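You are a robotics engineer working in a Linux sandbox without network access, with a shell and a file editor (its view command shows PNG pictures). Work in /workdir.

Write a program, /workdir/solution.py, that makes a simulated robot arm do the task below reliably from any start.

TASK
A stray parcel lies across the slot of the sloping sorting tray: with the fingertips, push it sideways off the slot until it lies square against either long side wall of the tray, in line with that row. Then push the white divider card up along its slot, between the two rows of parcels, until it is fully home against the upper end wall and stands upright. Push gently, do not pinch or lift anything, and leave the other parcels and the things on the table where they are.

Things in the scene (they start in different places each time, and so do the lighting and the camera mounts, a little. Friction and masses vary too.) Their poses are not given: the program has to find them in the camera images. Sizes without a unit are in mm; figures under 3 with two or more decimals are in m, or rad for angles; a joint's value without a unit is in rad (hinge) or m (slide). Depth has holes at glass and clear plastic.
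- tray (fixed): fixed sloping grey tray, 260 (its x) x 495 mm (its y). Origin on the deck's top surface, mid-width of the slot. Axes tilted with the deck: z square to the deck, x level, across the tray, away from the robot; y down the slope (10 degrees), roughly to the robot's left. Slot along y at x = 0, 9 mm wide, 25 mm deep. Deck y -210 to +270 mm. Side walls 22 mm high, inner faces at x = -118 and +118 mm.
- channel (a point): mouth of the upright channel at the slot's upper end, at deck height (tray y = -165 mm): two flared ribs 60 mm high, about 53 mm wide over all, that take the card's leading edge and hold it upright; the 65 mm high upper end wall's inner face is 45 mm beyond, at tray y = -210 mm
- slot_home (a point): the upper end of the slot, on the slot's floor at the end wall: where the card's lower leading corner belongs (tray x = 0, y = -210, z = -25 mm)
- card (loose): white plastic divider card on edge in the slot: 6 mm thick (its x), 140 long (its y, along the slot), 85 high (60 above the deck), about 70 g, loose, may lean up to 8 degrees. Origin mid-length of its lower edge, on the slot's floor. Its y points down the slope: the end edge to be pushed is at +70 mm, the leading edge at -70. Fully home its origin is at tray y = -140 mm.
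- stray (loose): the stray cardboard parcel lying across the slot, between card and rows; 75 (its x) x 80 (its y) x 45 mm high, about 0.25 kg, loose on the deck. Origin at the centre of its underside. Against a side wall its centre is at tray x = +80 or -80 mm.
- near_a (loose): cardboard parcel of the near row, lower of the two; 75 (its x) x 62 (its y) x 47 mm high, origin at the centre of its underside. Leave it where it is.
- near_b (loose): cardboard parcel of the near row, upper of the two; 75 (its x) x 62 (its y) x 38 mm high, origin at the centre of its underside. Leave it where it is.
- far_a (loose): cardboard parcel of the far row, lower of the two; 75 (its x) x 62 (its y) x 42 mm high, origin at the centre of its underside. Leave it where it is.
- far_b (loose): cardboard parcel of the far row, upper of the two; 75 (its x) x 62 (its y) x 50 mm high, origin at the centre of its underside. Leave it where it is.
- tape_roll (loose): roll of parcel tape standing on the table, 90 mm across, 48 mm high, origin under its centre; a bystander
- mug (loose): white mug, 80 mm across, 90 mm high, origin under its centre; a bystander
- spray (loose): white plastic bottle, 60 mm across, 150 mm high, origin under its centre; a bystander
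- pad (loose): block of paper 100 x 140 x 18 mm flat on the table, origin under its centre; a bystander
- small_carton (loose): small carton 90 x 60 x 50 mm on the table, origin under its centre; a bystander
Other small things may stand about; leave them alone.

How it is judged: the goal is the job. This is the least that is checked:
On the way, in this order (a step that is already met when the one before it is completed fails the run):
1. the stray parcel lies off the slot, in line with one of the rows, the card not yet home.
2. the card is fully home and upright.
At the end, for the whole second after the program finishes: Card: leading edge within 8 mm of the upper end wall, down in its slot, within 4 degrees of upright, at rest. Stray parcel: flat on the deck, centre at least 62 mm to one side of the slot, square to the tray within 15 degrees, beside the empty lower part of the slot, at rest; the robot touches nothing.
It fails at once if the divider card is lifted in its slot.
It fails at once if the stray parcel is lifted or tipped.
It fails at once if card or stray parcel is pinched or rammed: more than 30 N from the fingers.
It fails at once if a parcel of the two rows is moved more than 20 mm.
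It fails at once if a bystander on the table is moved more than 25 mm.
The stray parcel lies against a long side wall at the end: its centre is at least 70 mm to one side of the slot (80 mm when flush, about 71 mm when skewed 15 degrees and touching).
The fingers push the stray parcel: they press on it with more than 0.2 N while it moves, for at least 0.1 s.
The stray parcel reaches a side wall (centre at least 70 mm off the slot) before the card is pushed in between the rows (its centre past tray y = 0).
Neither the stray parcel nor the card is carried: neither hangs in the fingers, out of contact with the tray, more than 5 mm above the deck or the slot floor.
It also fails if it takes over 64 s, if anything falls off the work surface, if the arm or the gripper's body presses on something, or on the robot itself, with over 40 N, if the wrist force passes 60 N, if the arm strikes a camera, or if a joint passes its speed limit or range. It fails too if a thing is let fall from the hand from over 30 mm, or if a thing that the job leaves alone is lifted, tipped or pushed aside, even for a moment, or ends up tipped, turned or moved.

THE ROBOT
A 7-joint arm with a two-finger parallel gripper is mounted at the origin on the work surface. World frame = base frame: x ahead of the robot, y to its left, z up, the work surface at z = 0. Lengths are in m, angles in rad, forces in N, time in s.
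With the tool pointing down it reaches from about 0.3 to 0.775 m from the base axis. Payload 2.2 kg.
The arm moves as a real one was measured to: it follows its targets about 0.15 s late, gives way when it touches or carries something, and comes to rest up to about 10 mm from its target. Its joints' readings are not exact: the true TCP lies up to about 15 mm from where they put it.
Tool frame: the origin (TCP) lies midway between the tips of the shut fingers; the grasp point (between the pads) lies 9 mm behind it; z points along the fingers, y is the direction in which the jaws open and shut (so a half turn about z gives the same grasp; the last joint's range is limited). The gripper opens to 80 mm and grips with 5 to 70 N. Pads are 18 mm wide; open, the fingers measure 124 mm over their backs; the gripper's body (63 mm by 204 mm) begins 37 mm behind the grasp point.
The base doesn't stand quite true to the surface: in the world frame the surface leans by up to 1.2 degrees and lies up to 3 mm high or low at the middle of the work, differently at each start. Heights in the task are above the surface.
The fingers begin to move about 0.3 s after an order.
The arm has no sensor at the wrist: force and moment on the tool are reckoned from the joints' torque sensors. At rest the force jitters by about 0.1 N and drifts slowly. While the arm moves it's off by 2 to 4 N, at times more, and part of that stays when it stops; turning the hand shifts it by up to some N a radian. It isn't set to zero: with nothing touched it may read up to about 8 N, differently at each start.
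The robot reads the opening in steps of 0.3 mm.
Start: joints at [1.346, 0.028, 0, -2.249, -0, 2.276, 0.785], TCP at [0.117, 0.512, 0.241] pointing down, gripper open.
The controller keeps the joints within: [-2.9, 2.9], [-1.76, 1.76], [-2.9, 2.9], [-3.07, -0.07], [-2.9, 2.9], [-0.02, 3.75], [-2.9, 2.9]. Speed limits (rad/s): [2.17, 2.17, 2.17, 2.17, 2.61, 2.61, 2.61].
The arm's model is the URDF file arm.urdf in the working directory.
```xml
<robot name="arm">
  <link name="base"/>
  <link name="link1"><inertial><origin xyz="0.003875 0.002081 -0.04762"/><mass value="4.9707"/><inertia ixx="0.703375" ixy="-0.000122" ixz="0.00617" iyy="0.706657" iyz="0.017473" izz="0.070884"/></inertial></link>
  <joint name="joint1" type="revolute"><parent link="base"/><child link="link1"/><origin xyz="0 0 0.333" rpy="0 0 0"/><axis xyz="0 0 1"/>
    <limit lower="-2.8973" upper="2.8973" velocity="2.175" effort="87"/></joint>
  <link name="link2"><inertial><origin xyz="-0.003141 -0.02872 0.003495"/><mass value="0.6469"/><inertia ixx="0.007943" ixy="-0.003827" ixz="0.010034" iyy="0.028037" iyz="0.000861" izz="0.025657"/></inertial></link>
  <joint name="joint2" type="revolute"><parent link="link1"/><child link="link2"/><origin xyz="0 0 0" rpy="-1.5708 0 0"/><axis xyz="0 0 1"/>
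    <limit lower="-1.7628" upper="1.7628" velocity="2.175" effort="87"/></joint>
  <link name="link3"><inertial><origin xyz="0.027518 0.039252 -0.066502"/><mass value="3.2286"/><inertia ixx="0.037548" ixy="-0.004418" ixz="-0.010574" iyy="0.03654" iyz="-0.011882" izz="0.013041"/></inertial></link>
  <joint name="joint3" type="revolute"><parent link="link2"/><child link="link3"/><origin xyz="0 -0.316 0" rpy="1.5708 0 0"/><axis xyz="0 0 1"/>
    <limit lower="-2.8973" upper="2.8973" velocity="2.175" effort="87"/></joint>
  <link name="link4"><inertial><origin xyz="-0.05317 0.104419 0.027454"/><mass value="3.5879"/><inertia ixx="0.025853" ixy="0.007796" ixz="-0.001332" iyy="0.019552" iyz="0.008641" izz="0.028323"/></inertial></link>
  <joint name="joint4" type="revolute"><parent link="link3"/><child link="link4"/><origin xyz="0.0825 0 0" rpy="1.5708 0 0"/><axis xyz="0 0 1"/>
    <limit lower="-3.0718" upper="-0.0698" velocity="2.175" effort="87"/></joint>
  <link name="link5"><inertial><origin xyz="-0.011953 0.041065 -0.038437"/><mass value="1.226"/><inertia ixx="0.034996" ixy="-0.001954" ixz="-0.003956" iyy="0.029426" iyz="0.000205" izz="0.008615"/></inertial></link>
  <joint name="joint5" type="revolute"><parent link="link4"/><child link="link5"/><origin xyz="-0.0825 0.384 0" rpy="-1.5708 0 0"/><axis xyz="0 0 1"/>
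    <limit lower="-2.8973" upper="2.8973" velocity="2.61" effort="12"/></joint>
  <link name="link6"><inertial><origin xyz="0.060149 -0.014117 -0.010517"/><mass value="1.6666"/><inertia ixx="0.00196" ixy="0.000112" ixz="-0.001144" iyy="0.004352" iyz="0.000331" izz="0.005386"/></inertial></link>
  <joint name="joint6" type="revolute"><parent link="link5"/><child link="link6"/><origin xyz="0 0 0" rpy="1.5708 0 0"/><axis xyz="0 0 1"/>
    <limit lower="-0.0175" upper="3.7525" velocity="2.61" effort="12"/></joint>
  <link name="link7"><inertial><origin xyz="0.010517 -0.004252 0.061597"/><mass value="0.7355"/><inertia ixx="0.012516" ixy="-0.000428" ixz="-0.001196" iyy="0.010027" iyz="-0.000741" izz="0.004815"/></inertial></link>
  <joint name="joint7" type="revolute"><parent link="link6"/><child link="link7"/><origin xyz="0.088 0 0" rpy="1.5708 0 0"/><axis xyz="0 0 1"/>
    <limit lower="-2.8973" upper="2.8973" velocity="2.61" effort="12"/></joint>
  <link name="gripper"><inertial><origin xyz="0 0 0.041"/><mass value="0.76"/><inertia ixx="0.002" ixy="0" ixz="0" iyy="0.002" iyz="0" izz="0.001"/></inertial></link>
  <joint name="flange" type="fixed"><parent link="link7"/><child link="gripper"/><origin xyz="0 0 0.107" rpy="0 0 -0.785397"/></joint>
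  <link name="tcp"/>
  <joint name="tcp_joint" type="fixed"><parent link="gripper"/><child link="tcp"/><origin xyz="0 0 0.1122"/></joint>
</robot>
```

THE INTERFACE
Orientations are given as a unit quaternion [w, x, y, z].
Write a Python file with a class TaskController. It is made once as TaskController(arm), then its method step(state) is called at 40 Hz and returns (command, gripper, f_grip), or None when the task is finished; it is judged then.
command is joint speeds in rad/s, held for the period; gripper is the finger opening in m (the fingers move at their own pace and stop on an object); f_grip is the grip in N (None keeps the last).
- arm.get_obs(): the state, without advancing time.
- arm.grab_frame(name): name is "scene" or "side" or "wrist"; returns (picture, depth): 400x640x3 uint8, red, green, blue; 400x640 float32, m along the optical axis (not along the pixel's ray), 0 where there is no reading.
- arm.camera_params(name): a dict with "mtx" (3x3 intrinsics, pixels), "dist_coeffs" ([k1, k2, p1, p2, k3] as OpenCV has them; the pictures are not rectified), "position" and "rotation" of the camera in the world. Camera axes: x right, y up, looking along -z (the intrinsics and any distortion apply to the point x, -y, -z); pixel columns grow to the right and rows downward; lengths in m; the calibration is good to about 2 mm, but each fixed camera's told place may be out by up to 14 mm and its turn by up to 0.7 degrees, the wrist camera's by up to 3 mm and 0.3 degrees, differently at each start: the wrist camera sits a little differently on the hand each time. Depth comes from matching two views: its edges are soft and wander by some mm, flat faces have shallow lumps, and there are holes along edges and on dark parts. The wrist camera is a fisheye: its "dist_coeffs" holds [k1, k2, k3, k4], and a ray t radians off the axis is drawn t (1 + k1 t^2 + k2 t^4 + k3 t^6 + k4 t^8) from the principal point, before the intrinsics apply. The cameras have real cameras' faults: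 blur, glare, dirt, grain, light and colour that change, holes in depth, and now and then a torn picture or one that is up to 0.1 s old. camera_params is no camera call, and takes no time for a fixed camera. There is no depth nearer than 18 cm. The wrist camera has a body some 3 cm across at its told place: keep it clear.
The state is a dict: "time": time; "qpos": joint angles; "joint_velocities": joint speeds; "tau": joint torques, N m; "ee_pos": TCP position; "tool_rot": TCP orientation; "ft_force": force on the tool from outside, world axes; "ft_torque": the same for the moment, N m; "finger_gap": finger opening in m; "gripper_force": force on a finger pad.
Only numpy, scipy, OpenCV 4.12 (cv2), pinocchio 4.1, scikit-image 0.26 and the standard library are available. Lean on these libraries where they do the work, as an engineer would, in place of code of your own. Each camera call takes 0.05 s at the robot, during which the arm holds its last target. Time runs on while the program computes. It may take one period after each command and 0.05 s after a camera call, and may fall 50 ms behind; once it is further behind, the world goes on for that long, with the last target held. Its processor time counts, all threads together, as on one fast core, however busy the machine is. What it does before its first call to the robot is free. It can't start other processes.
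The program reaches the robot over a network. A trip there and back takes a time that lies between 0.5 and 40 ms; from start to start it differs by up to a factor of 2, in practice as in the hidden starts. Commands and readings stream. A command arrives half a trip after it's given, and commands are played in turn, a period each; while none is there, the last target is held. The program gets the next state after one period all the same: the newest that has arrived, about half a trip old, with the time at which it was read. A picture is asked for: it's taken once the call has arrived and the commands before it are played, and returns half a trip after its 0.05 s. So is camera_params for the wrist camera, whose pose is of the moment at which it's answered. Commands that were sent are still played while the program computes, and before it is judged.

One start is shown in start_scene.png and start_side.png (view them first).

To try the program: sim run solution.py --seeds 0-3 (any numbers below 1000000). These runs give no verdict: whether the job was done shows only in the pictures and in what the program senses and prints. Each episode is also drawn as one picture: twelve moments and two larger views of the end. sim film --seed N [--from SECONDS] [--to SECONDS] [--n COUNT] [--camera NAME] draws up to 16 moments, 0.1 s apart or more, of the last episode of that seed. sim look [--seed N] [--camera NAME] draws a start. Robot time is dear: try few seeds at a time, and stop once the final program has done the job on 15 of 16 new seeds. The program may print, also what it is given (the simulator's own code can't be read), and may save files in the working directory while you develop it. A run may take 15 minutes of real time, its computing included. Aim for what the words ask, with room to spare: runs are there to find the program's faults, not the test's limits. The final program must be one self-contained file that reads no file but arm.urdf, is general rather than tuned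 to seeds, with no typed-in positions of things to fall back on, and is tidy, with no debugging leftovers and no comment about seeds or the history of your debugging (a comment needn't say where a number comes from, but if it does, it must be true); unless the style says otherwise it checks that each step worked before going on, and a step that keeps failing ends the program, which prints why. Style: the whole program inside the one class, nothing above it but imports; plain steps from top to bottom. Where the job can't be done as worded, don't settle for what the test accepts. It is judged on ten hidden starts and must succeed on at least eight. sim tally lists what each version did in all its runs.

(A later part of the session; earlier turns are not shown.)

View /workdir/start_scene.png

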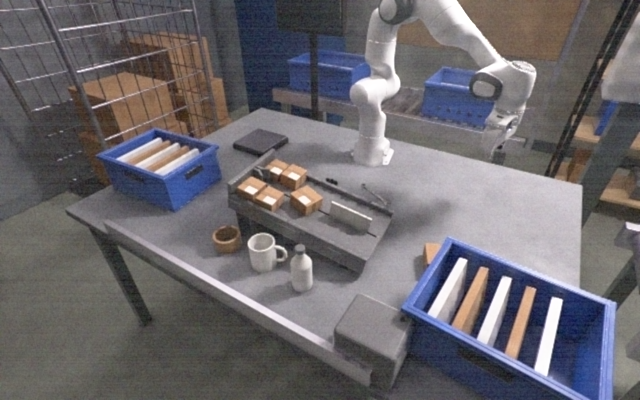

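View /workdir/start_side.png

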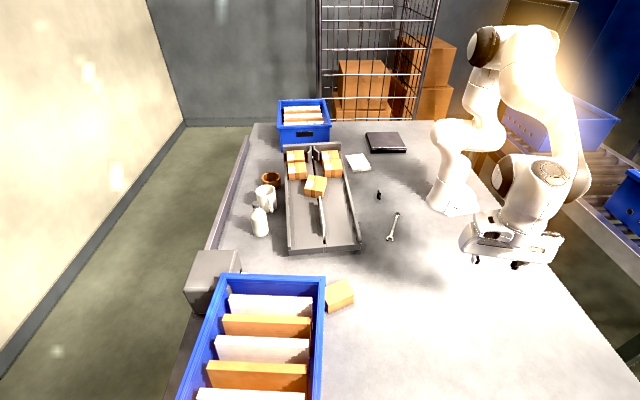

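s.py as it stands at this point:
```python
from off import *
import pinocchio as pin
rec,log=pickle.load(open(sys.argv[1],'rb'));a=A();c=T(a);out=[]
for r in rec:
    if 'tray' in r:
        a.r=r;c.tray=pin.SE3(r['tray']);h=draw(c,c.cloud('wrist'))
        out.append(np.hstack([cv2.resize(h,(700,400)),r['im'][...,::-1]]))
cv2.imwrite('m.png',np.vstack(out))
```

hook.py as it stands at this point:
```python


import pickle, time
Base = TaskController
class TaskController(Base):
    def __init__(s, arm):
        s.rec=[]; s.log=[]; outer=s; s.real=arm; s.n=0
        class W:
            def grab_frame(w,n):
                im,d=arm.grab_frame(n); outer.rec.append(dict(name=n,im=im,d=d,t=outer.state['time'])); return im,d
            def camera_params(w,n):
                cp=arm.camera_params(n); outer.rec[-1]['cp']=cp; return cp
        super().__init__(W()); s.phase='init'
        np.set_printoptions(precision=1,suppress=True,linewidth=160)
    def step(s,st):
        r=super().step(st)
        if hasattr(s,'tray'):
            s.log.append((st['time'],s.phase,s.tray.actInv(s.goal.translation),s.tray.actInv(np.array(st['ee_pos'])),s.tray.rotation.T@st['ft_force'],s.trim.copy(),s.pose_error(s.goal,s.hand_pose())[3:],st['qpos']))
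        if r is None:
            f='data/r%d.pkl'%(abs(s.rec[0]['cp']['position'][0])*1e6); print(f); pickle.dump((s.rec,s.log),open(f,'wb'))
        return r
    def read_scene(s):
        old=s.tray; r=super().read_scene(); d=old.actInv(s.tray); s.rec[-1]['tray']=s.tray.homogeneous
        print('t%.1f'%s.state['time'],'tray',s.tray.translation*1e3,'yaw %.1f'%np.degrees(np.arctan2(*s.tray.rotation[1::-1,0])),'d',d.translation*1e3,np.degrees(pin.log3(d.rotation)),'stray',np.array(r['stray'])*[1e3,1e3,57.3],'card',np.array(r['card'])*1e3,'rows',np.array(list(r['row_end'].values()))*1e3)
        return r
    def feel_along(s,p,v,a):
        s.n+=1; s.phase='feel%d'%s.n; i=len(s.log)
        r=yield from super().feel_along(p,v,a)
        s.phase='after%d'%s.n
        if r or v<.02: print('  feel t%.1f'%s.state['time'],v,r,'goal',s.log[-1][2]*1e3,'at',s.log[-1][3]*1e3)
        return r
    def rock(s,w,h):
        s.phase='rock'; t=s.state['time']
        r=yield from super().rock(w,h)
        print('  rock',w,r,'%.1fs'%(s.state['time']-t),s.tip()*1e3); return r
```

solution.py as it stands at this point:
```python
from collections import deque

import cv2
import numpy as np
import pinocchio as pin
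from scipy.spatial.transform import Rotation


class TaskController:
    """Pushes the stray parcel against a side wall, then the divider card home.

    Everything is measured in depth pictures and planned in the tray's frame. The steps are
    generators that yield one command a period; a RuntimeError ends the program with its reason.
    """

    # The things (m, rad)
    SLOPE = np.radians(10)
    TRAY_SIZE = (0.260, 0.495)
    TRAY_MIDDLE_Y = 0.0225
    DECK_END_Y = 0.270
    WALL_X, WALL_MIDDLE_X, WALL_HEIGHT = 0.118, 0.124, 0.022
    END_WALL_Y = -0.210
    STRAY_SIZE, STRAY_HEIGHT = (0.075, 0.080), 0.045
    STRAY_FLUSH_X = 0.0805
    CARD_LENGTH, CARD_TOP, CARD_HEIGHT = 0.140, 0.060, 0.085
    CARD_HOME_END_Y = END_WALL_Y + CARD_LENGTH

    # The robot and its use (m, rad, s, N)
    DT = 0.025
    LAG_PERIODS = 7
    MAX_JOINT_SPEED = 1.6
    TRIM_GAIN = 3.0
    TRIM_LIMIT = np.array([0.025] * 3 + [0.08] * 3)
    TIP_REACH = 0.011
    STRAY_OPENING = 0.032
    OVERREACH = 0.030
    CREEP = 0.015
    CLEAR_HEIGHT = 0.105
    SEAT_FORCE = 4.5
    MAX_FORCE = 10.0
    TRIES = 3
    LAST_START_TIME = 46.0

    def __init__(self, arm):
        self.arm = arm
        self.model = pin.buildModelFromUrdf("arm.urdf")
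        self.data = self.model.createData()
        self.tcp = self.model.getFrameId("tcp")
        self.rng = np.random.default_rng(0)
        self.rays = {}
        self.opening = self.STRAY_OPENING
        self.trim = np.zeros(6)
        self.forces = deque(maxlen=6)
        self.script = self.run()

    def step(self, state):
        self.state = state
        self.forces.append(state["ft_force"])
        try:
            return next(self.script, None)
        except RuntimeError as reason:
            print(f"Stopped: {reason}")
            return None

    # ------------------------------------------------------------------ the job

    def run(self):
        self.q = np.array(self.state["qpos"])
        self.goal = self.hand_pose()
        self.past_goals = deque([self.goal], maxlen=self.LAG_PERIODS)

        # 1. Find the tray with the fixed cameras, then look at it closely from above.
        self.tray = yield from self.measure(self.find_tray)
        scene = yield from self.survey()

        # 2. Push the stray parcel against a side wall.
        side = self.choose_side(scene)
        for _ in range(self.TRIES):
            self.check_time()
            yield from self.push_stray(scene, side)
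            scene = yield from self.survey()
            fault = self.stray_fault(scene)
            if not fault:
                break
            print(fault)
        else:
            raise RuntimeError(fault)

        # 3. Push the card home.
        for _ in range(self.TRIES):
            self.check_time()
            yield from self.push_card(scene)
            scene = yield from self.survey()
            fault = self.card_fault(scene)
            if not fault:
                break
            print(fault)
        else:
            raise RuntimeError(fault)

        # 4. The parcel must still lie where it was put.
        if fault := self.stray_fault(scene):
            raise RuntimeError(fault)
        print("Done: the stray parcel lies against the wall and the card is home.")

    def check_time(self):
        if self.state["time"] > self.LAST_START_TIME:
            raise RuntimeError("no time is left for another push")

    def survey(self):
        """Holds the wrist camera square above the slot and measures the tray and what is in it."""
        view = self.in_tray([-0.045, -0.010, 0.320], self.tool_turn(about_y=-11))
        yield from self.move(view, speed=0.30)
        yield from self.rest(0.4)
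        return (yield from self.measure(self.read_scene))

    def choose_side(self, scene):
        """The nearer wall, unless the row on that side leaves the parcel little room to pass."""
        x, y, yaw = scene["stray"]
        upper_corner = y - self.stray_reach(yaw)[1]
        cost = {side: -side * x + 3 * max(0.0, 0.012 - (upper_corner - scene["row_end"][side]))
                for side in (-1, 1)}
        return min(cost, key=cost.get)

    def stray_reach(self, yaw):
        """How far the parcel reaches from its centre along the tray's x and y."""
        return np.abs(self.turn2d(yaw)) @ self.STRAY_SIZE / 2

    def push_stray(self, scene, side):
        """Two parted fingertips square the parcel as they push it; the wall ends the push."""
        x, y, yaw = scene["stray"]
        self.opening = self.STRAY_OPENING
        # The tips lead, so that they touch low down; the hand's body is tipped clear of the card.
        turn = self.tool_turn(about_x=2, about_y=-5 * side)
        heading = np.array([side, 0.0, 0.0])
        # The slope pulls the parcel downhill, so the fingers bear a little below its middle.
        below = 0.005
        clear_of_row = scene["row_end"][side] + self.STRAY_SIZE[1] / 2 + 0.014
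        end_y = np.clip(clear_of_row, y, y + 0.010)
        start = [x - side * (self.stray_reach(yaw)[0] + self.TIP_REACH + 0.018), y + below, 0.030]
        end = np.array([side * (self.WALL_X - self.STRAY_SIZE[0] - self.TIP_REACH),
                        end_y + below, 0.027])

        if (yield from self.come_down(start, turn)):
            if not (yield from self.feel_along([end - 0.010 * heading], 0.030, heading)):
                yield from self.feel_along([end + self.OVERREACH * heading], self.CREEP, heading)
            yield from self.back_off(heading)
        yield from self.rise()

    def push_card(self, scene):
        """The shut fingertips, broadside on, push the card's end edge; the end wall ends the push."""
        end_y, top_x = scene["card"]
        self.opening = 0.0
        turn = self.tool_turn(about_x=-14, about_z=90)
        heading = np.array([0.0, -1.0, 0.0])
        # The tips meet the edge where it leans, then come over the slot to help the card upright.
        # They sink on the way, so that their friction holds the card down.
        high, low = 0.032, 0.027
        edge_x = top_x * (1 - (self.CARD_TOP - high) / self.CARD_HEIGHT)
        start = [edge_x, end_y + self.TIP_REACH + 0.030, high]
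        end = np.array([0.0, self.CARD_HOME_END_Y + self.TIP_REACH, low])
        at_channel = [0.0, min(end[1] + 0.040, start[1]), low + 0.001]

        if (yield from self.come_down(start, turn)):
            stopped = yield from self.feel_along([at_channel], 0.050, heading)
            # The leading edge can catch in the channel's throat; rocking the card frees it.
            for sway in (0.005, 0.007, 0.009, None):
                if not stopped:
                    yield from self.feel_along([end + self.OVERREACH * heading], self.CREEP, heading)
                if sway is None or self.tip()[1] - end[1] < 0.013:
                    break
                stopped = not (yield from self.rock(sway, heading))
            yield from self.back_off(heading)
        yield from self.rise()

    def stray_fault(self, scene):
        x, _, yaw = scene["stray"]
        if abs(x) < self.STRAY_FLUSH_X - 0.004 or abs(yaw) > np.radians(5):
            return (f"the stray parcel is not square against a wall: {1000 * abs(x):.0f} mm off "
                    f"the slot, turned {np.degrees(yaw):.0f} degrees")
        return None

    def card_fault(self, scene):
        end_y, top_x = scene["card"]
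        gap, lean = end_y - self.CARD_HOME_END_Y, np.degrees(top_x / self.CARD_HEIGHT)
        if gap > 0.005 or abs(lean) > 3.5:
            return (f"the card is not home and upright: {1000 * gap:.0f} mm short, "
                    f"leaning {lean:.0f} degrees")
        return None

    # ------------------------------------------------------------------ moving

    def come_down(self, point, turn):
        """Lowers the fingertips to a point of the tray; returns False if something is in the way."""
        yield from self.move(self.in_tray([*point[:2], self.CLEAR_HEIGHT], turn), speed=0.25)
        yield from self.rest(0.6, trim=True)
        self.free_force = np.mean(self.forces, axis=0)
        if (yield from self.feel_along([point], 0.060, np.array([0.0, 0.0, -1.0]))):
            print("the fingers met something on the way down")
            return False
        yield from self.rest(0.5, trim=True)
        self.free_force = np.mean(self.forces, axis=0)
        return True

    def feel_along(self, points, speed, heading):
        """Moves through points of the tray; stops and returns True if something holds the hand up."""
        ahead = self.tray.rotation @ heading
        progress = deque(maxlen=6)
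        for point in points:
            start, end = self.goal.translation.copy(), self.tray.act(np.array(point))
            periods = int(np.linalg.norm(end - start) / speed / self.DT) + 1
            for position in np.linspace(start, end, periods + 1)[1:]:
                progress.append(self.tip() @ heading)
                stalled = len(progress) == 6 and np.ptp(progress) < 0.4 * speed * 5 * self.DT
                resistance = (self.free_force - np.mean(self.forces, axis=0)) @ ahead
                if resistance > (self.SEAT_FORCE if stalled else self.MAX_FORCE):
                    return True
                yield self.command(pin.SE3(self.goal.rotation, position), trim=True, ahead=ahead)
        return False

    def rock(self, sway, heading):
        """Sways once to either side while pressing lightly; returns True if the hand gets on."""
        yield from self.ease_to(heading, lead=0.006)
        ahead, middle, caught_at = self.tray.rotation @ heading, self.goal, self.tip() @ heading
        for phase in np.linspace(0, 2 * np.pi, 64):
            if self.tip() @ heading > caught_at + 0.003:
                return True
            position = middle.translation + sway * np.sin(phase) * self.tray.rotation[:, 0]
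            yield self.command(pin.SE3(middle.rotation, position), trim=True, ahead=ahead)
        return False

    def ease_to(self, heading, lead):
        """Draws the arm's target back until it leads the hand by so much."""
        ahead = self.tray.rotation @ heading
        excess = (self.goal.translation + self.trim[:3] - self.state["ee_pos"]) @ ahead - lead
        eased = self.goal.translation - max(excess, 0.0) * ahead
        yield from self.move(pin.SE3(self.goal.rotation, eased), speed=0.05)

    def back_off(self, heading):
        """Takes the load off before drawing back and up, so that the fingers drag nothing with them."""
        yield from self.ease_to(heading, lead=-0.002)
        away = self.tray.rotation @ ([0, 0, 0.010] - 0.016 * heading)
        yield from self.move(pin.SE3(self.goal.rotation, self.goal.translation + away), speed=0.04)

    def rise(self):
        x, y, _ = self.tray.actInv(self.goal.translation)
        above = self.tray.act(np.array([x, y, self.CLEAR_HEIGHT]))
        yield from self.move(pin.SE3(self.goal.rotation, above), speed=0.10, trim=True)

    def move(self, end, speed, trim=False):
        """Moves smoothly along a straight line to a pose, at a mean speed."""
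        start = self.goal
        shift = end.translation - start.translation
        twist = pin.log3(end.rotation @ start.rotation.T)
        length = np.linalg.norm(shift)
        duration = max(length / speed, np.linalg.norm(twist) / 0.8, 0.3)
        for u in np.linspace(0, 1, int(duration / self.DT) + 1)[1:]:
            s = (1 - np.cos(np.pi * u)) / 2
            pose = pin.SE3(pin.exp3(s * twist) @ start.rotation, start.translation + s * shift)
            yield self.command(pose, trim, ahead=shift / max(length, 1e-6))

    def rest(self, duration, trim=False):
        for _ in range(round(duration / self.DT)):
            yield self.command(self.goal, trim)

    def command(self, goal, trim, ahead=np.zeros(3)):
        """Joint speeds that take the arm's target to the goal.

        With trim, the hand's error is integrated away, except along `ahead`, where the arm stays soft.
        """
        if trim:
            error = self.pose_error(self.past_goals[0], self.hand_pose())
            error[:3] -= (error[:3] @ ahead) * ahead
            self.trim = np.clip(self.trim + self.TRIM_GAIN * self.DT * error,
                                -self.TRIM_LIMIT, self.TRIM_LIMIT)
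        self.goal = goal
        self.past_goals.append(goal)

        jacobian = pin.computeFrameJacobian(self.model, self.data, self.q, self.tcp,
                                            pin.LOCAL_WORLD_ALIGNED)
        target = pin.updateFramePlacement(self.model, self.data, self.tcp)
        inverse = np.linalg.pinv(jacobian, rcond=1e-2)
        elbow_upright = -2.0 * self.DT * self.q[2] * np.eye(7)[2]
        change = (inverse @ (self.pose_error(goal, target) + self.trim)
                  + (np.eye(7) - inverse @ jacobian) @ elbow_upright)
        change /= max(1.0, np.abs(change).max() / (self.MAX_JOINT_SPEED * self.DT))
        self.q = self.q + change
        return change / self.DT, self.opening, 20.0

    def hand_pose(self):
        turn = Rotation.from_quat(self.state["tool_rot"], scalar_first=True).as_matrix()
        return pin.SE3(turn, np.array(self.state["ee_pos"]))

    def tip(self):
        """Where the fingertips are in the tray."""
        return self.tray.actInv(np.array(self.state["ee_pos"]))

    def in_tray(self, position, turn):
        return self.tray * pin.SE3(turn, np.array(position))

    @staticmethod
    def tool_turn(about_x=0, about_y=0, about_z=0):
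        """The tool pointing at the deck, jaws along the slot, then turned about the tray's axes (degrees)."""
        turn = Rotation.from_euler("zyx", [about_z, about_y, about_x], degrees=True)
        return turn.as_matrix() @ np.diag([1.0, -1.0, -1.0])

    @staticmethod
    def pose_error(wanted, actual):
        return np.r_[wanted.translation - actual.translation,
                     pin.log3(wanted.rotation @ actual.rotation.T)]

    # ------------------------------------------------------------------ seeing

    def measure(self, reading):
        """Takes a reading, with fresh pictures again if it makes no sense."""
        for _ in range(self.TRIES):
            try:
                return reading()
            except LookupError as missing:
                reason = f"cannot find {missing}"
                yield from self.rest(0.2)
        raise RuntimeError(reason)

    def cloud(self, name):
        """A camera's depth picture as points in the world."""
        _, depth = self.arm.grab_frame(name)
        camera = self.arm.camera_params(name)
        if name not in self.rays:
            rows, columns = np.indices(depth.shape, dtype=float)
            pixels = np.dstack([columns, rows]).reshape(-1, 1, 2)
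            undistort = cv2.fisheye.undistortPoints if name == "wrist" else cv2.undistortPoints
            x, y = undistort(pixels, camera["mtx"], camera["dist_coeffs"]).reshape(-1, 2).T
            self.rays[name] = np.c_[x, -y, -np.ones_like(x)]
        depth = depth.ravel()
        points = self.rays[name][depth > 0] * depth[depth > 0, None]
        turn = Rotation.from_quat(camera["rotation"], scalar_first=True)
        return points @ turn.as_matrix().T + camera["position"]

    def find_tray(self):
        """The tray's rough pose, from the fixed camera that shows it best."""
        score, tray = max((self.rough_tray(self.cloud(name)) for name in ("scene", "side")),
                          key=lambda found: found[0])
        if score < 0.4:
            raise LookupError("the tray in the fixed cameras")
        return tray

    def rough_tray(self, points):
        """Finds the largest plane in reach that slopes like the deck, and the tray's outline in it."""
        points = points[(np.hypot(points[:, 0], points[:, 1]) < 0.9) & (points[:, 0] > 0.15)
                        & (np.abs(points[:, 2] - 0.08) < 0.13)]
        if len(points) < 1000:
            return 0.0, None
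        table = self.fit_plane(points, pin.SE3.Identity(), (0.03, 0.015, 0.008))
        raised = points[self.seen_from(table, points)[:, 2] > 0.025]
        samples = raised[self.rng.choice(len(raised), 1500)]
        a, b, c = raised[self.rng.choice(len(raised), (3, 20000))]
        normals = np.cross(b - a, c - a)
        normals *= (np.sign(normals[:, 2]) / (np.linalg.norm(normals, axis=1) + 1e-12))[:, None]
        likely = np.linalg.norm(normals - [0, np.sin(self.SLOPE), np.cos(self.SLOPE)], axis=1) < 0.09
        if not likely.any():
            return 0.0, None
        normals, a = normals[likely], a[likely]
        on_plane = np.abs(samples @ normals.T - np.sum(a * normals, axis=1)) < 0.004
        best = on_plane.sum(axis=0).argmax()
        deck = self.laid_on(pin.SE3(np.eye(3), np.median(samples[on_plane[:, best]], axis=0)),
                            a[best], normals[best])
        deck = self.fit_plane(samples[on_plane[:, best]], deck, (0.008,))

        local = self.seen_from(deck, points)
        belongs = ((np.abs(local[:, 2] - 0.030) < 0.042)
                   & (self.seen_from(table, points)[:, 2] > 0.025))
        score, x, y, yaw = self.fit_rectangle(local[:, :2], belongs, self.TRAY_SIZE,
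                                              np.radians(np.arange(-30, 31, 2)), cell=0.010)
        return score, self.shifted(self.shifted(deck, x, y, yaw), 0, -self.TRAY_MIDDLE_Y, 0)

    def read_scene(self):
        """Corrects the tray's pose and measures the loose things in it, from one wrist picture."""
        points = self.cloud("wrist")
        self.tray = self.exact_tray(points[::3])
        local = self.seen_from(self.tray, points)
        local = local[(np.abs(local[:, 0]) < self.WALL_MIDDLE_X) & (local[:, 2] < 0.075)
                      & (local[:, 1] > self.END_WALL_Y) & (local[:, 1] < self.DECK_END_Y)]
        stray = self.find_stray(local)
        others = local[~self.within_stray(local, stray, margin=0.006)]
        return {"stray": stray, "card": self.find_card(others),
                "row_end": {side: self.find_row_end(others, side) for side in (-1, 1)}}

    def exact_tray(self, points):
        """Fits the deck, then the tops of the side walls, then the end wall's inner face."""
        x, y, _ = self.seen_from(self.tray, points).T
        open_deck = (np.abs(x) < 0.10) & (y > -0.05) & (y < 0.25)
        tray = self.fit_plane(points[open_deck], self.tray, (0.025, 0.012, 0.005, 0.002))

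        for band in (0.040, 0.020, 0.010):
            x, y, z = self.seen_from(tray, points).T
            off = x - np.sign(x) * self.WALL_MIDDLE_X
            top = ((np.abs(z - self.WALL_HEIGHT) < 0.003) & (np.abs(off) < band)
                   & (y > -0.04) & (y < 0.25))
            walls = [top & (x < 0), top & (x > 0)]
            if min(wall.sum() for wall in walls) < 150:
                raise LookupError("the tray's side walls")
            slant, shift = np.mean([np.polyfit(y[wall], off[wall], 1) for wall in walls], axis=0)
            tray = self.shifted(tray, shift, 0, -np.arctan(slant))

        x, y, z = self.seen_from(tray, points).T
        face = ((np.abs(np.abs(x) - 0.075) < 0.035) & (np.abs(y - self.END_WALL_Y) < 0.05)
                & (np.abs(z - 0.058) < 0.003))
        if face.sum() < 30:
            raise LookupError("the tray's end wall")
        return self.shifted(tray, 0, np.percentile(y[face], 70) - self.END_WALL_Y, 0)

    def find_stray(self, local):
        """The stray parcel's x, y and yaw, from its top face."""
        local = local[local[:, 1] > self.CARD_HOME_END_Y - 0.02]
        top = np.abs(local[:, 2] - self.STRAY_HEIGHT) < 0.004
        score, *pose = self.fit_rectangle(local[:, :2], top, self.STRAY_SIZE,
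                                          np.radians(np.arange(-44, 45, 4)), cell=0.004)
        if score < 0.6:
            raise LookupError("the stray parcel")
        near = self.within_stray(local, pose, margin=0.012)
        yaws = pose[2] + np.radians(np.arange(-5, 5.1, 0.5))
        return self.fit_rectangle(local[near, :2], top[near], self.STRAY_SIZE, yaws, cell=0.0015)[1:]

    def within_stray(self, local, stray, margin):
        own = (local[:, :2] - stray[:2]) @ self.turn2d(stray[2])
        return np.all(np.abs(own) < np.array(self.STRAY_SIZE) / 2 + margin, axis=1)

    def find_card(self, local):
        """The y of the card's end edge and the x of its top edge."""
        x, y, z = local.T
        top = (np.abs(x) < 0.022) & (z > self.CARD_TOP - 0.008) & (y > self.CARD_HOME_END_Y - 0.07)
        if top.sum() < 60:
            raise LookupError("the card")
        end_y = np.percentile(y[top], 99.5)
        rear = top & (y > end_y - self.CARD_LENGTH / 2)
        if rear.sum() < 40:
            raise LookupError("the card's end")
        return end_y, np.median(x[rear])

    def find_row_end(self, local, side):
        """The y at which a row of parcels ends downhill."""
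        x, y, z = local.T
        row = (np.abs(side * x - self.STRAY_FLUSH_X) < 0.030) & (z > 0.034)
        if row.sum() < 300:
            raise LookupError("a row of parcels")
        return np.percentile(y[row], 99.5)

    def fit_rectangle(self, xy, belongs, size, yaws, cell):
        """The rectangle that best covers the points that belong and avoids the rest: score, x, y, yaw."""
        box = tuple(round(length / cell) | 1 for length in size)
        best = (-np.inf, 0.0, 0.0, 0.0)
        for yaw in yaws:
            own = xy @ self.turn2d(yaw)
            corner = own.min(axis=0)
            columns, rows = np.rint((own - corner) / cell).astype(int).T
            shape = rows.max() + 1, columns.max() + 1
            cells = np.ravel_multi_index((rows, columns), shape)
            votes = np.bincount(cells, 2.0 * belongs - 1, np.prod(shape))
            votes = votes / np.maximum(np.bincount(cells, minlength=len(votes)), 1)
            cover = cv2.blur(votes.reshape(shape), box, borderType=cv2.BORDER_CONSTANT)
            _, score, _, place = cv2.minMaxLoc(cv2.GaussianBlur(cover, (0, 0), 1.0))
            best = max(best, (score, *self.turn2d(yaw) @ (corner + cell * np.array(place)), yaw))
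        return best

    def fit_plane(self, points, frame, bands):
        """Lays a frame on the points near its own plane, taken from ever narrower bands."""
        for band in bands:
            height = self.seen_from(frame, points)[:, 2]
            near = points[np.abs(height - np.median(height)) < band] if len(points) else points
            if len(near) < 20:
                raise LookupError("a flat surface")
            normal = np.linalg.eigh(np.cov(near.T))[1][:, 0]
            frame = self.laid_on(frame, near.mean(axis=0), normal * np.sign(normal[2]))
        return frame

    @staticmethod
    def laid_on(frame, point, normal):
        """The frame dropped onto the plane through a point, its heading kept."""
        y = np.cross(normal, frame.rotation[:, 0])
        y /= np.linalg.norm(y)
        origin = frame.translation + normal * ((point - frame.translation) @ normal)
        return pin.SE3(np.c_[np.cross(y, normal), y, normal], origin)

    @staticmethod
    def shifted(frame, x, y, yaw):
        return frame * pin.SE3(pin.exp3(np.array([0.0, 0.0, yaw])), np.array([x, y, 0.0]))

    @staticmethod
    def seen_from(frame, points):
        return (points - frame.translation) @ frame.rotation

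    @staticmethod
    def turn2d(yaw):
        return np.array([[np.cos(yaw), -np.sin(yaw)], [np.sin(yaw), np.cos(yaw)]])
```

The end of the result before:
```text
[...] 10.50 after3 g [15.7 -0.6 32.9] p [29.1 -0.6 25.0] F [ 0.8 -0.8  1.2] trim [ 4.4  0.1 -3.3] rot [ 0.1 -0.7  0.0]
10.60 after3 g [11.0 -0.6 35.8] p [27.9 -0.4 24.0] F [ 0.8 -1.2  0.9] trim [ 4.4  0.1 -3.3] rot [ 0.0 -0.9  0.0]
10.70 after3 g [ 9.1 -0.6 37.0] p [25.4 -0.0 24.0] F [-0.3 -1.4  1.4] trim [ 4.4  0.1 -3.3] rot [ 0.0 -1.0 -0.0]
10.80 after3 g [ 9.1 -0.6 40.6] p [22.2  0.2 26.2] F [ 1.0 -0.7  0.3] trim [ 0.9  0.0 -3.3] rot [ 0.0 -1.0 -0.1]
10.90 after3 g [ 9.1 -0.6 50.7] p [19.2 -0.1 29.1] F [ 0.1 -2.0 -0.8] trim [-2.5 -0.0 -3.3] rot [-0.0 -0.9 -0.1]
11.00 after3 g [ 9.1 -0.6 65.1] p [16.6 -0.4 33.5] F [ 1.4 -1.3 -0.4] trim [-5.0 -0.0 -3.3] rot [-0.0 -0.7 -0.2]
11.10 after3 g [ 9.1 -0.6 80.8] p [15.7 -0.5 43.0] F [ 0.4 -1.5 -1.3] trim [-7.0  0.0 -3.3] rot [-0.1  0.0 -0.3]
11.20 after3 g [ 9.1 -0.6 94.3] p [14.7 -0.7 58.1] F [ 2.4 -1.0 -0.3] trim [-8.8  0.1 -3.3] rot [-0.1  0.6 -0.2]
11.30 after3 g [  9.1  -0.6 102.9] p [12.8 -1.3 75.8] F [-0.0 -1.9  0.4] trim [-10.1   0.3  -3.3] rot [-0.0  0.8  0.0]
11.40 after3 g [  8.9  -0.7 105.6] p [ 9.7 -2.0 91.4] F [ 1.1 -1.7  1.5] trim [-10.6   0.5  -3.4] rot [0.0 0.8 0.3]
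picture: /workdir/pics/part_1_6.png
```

```bash
cd /workdir; cat solution.py hook.py > probe2.py; cat >> probe2.py <<'E'
    def rock(s,w,h):
        yield from s.back_off(h); yield from s.rise()
        for p in ([-.045,-.2,.19],[-.045,-.2,.075]):
            yield from s.move(s.in_tray(p,s.tool_turn(about_y=-11)),speed=.15)
            yield from s.rest(1.2,trim=True)
            s.cloud('wrist'); s.rec[-1]['tray']=s.tray.homogeneous
        raise RuntimeError('look')
E
sim run probe2.py --seeds 6; python3 - <<'E'
import pickle,cv2,numpy as np
rec,log=pickle.load(open('/workdir/data/r1331832.pkl','rb'))
cv2.imwrite('/workdir/m.png',np.vstack([cv2.resize((255*(r['im'][...,::-1]/255.)**1.).astype('u1'),None,fx=2,fy=2,interpolation=cv2.INTER_CUBIC) for r in rec[-2:]]))
E
ls -t pics | head -1
```

View /workdir/m.png

```text
seed 6: ran (32.2 s, 0.47 s of it while the program computed)
  peaks (forces smoothed over 0.04 s; joint_speed as a share of its limit): {'wrist_N': 5.83, 'joint_speed': 0.5}
  printed:
    t2.8 tray [541.9 -27.  115.8] yaw -2.5 d [  7.7 -12.1   3.3] [-0.7 -0.  -0.5] stray [ 9.6 -5.6 13.5] card [225.2   0. ] rows [-63.9 -67.4]
      feel t10.0 0.015 True goal [35.1 -0.6 27. ] at [31.5 -0.7 27. ]
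    t12.5 tray [540.9 -27.1 114.6] yaw -2.2 d [-1.1  0.  -1.1] [-0.1  0.2  0.3] stray [ 80.1 -15.3  -0.5] card [224.2   0.7] rows [-63.7 -68.1]
      feel t24.2 0.015 True goal [ -0.  -41.1  27.7] at [  0.4 -30.8  27.7]
    Stopped: look
    data/r1331832.pkl
seed 6 drawn, picture: /workdir/pics/film_8_6.png
1 run
film_8_6.png
```

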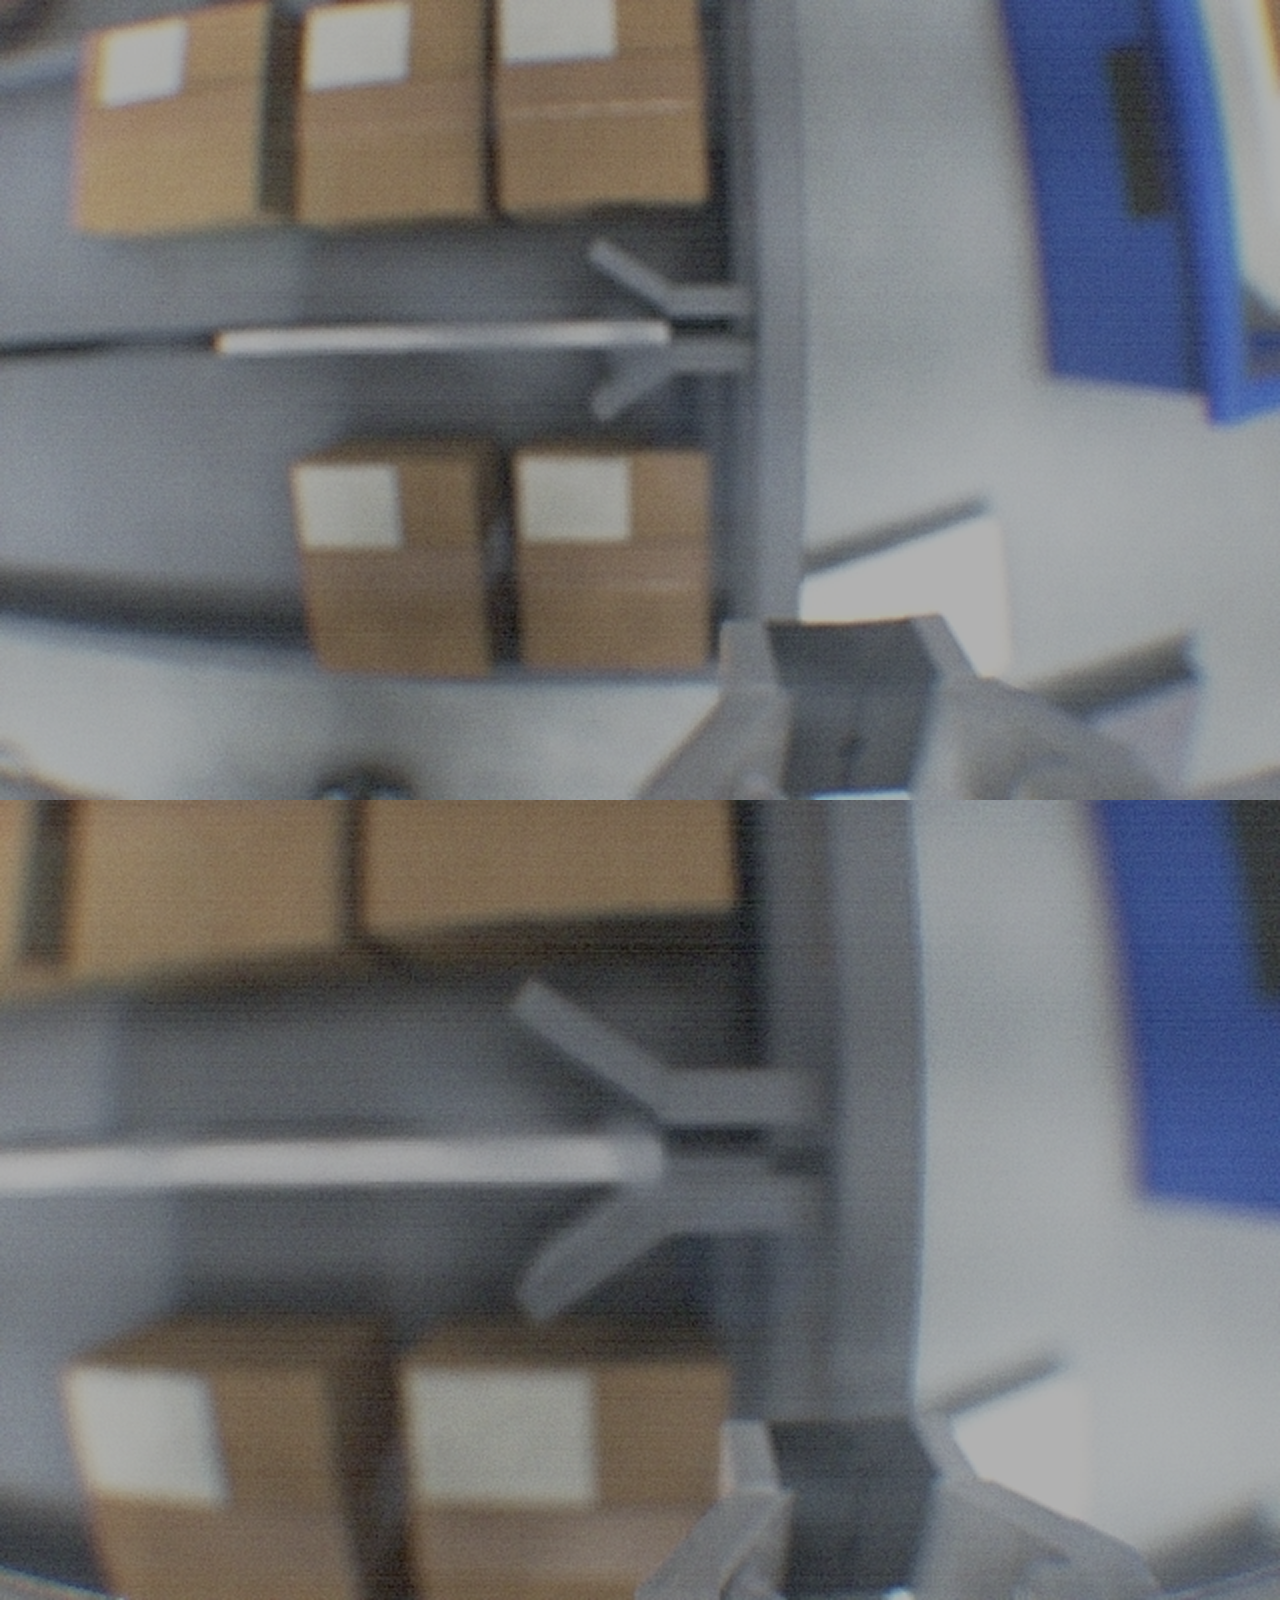

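```bash
cd /workdir; python3 -c "
import cv2
a=cv2.imread('pics/film_8_6.png')[675:,:600]
a=a[60:300,180:460]
cv2.imwrite('m.png',cv2.resize(cv2.normalize(a,None,-60,400,cv2.NORM_MINMAX),None,fx=4,fy=4,interpolation=cv2.INTER_CUBIC))"
```

View /workdir/m.png

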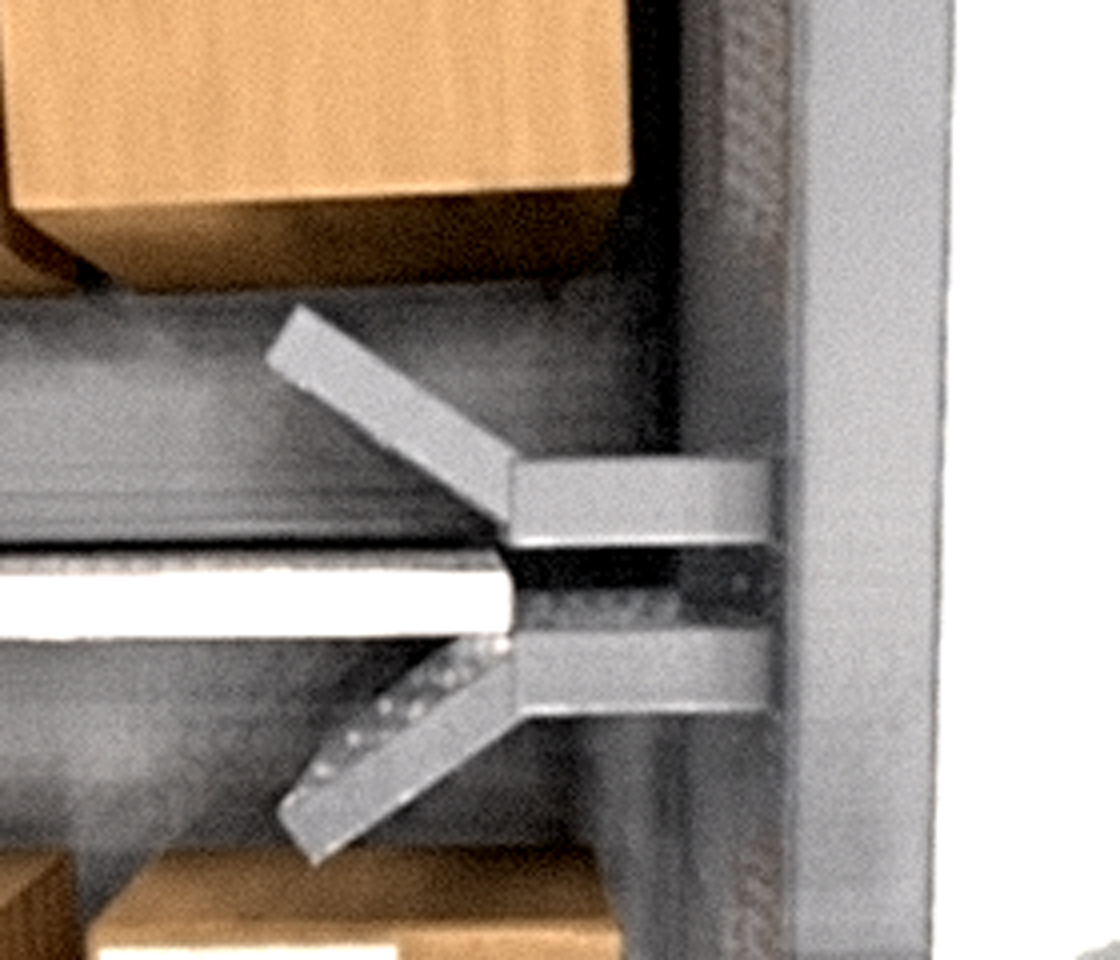

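```bash
cd /workdir; python3 - <<'E'
s=open('solution.py').read()
def rep(a,b):
    global s
    assert s.count(a)==1,a
    s=s.replace(a,b)
a=s.index('    def choose_side');b=s.index('    def push_stray')
s=s[:a]+'''    def choose_side(self, scene):
        """The nearer wall, unless the row on that side leaves the parcel little room to pass."""
        x = scene["stray"][0]
        return min((-1, 1), key=lambda side:
                   -side * x + 3 * max(0.0, 0.020 - self.room_below_row(scene, side)))

    def room_below_row(self, scene, side):
        """The gap between a row and the parcel once it has swung square about the pushed face."""
        _, y, yaw = scene["stray"]
        half_x, half_y = np.array(self.STRAY_SIZE) / 2
        return y - side * half_x * np.sin(yaw) - half_y - scene["row_end"][side]

'''+s[b:]
rep('''        clear_of_row = scene["row_end"][side] + self.STRAY_SIZE[1] / 2 + 0.014
        end_y = np.clip(clear_of_row, y, y + 0.010)
        start = [x - side * (self.stray_reach(yaw)[0] + self.TIP_REACH + 0.018), y + below, 0.030]
''','''        veer = np.clip(0.015 - self.room_below_row(scene, side), 0.0, 0.010)
        reach = np.abs(self.turn2d(yaw)[0]) @ self.STRAY_SIZE / 2
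        start = [x - side * (reach + self.TIP_REACH + 0.018), y + below, 0.031]
''')
rep("end_y + below, 0.027])","y + below + veer, 0.028])")
rep("high, low = 0.032, 0.027","high, low = 0.034, 0.029")
rep("self.TIP_REACH + 0.030, high]","self.TIP_REACH + 0.035, high]")
a=s.index("        if (yield from self.come_down(start, turn)):\n            stopped");b=s.index('    def stray_fault')
s=s[:a]+'''        if (yield from self.come_down(start, turn)):
            stopped = yield from self.feel_along([at_channel], 0.050, heading)
            if not stopped:
                yield from self.feel_along([beyond], self.CREEP, heading)
            # The leading edge can catch on the lips of the channel's throat; rocking frees it.
            if self.tip()[1] - end[1] > 0.016 and (yield from self.rock(heading)):
                beyond[[0, 2]] = self.tip()[[0, 2]] - [0.0, 0.002]
                yield from self.feel_along([beyond], self.CREEP, heading)
            yield from self.back_off(heading)
        yield from self.rise()

'''+s[b:]
rep("low + 0.001]\n","low + 0.001]\n        beyond = end + self.OVERREACH * heading\n")
a=s.index('    def rock');b=s.index('    def ease_to')
s=s[:a]+'''    def rock(self, heading):
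        """Sways ever wider across the slot, pressing lightly; returns True once the hand gets on.

        The fingertips sink as they sway, so that they cannot rub the card upwards.
        """
        yield from self.ease_to(heading, lead=0.006)
        ahead, caught_at = self.tray.rotation @ heading, self.tip() @ heading
        middle = self.tray.actInv(self.goal.translation)
        for sway, sunk in ((0.005, 0.003), (-0.005, 0.004), (0.008, 0.008), (-0.008, 0.009)):
            for goal in self.line_to(middle + [sway, 0.0, -sunk], speed=0.009):
                if self.tip() @ heading > caught_at + 0.003:
                    return True
                yield self.command(goal, trim=True, ahead=ahead)
        return False

    def line_to(self, point, speed):
        """The goals, one a period, on the straight way to a point of the tray."""
        start, end = self.goal, self.tray.act(np.array(point))
        periods = int(np.linalg.norm(end - start.translation) / speed / self.DT) + 1
        for position in np.linspace(start.translation, end, periods + 1)[1:]:
            yield pin.SE3(start.rotation, position)

'''+s[b:]
a=s.index('    def feel_along');b=s.index('    def rock')
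s=s[:a]+'''    def feel_along(self, point, speed, heading):
        """Moves to a point of the tray; stops and returns True if something holds the hand up."""
        ahead = self.tray.rotation @ heading
        progress = deque(maxlen=6)
        for goal in self.line_to(point, speed):
            progress.append(self.tip() @ heading)
            stalled = len(progress) == 6 and np.ptp(progress) < 0.4 * speed * 5 * self.DT
            resistance = (self.free_force - np.mean(self.forces, axis=0)) @ ahead
            if resistance > (self.SEAT_FORCE if stalled else self.MAX_FORCE):
                return True
            yield self.command(goal, trim=True, ahead=ahead)
        return False

'''+s[b:]
import re
s=re.sub(r'feel_along\(\[(.*?)\], ',r'feel_along(\1, ',s)
rep('''        With trim, the hand's error is integrated away, except along `ahead`, where the arm stays soft.
        """
        if trim:
''','''        With trim, the hand's error is fed back (PI), except along `ahead`, where the arm stays soft.
        """
        error = np.zeros(6)
        if trim:
''')
rep("+ self.trim)\n","+ self.trim + self.ERROR_GAIN * error)\n")
rep("    TRIM_GAIN = 3.0\n","    ERROR_GAIN, TRIM_GAIN = 0.9, 4.5\n")
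rep("np.radians(5):","np.radians(7):")
open('solution.py','w').write(s)
h=open('hook.py').read()
h=h.replace("rock(s,w,h)","rock(s,h)").replace("rock(w,h)","rock(h)").replace("'  rock',w,r,","'  rock',r,'rise %.1f'%(1e3*(lambda z:(z-np.minimum.accumulate(z)).max())(np.array([l[3][2] for l in s.log if l[0]>=t]))),")
open('hook.py','w').write(h)
E
cat solution.py hook.py > dev.py; cat dev.py > probe3.py; cat >> probe3.py <<'E'
    def run(s):
        yield from super().run()
        for turn,p in ((s.tool_turn(about_x=2),[-.06,.12,.02]),):
            yield from s.come_down(p,turn)
            yield from s.feel_along([p[0],p[1],-.02],.01,np.array([0,0,-1.]))
            yield from s.rise()
E
sim run probe3.py --seeds 6-8
```

```text
seed 6: ran (42.95 s, 0.56 s of it while the program computed)
  peaks (forces smoothed over 0.04 s; joint_speed as a share of its limit): {'wrist_N': 6.17, 'joint_speed': 0.55}
  printed:
    t2.8 tray [541.9 -27.  115.8] yaw -2.5 d [  7.7 -12.1   3.3] [-0.7 -0.  -0.5] stray [ 9.6 -5.6 13.5] card [225.2   0. ] rows [-63.9 -67.4]
      feel t11.8 0.015 True goal [-49.7  -0.6  28. ] at [-36.9  -0.3  28.1]
    t14.2 tray [540.4 -28.1 114.9] yaw -2.5 d [-1.5 -0.9 -1.1] [-0.2  0.2  0. ] stray [-80.3   5.7  -1.5] card [223.2  -0.3] rows [-63.9 -67.3]
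      feel t25.8 0.015 True goal [ -0.  -38.8  29.7] at [ -0.3 -29.6  29.5]
      rock True rise 0.2 2.2s [ -5.8 -33.   24.3]
      feel t29.9 0.015 True goal [ -4.7 -65.2  23.6] at [ -4.4 -55.   23.9]
    t33.8 tray [540.7 -27.  115.3] yaw -2.5 d [0.3 0.9 0.6] [ 0.1 -0.1  0. ] stray [-80.4   4.1   0. ] card [-73.7  -0.1] rows [-64.6 -67.3]
    Done: the stray parcel lies against the wall and the card is home.
      feel t40.5 0.01 True goal [-60.  120.  -10.2] at [-59.9 119.7  -1.5]
    data/r1331832.pkl
seed 7: ran (51.31 s, 0.72 s of it while the program computed)
  peaks (forces smoothed over 0.04 s; joint_speed as a share of its limit): {'wrist_N': 8.83, 'joint_speed': 0.48}
  printed:
    t2.7 tray [545.9  38.6 113.2] yaw -5.8 d [-1.8  2.9  7.3] [-1.1 -0.9  0. ] stray [12.3 -1.  -8. ] card [231.    0.2] rows [-65.8 -67. ]
      feel t9.8 0.015 True goal [35.1  4.  28. ] at [30.2  3.8 27.8]
    t12.2 tray [545.3  39.1 112.8] yaw -5.7 d [-0.7  0.6 -0.4] [0.  0.1 0.1] stray [81.   8.5 -2.5] card [231.7   0.6] rows [-65.1 -66.1]
      feel t24.3 0.015 True goal [ -0.  -43.7  29.6] at [ -0.5 -31.7  29.7]
      rock True rise 2.6 2.1s [ -1.4 -34.7  25.2]
      feel t26.9 0.015 True goal [ -4.3 -48.1  25.2] at [ -2.2 -35.5  26. ]
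    t30.7 tray [545.7  39.3 113.3] yaw -5.6 d [0.4 0.2 0.6] [-0.  -0.1  0.1] stray [81.1  8.6 -0.5] card [-50.5  -0.6] rows [-65.5 -67.1]
    the card is not home and upright: 20 mm short, leaning -0 degrees
      feel t38.6 0.015 True goal [ -0.  -66.2  29.3] at [  0.  -57.7  29.4]
    t42.4 tray [545.3  39.5 113.2] yaw -5.7 d [-0.4  0.2 -0. ] [ 0.   0.  -0.1] stray [80.4  8.1 -1.5] card [-72.1  -1.4] rows [-65.7 -66.8]
    Done: the stray parcel lies against the wall and the card is home.
      feel t48.9 0.01 True goal [-60.  120.   -7.8] at [-59.9 119.9  -0.6]
    data/r1300989.pkl
seed 8: ran (41.37 s, 0.64 s of it while the program computed)
  peaks (forces smoothed over 0.04 s; joint_speed as a share of its limit): {'wrist_N': 9.76, 'joint_speed': 0.56}
  printed:
    t2.7 tray [528.4  49.6 109.7] yaw 6.6 d [25.9 17.7  6.1] [-1.4 -1.  -1.6] stray [-17.1   1.1 -10. ] card [216.   -0.8] rows [-66.2 -67. ]
      feel t10.6 0.015 True goal [-48.2   6.1  28. ] at [-35.1   6.5  28.1]
    t13.1 tray [527.6  50.1 109.4] yaw 6.6 d [-0.7  0.6 -0.2] [0.  0.1 0. ] stray [-78.8  -2.3  -1.5] card [220.3  -0.1] rows [-66.4 -66.7]
      feel t24.8 0.015 True goal [  0.  -41.1  29.7] at [ -0.6 -30.   29.7]
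      rock True rise 0.2 2.1s [ -3.3 -33.1  23.5]
      feel t28.7 0.015 True goal [ -4.1 -65.2  23.4] at [ -4.1 -54.9  24. ]
    t32.5 tray [527.9  50.4 109.9] yaw 6.6 d [0.3 0.2 0.6] [ 0.  -0.1 -0. ] stray [-80.7  -1.7   0.5] card [-70.9   0.5] rows [-66.2 -66.2]
    Done: the stray parcel lies against the wall and the card is home.
      feel t39.0 0.01 True goal [-60.  120.   -7.1] at [-59.9 119.7   1.9]
    data/r1359868.pkl
seed 6 drawn, picture: /workdir/pics/film_11_6.png
seed 7 drawn, picture: /workdir/pics/film_11_7.png
seed 8 drawn, picture: /workdir/pics/film_11_8.png
3 run
```

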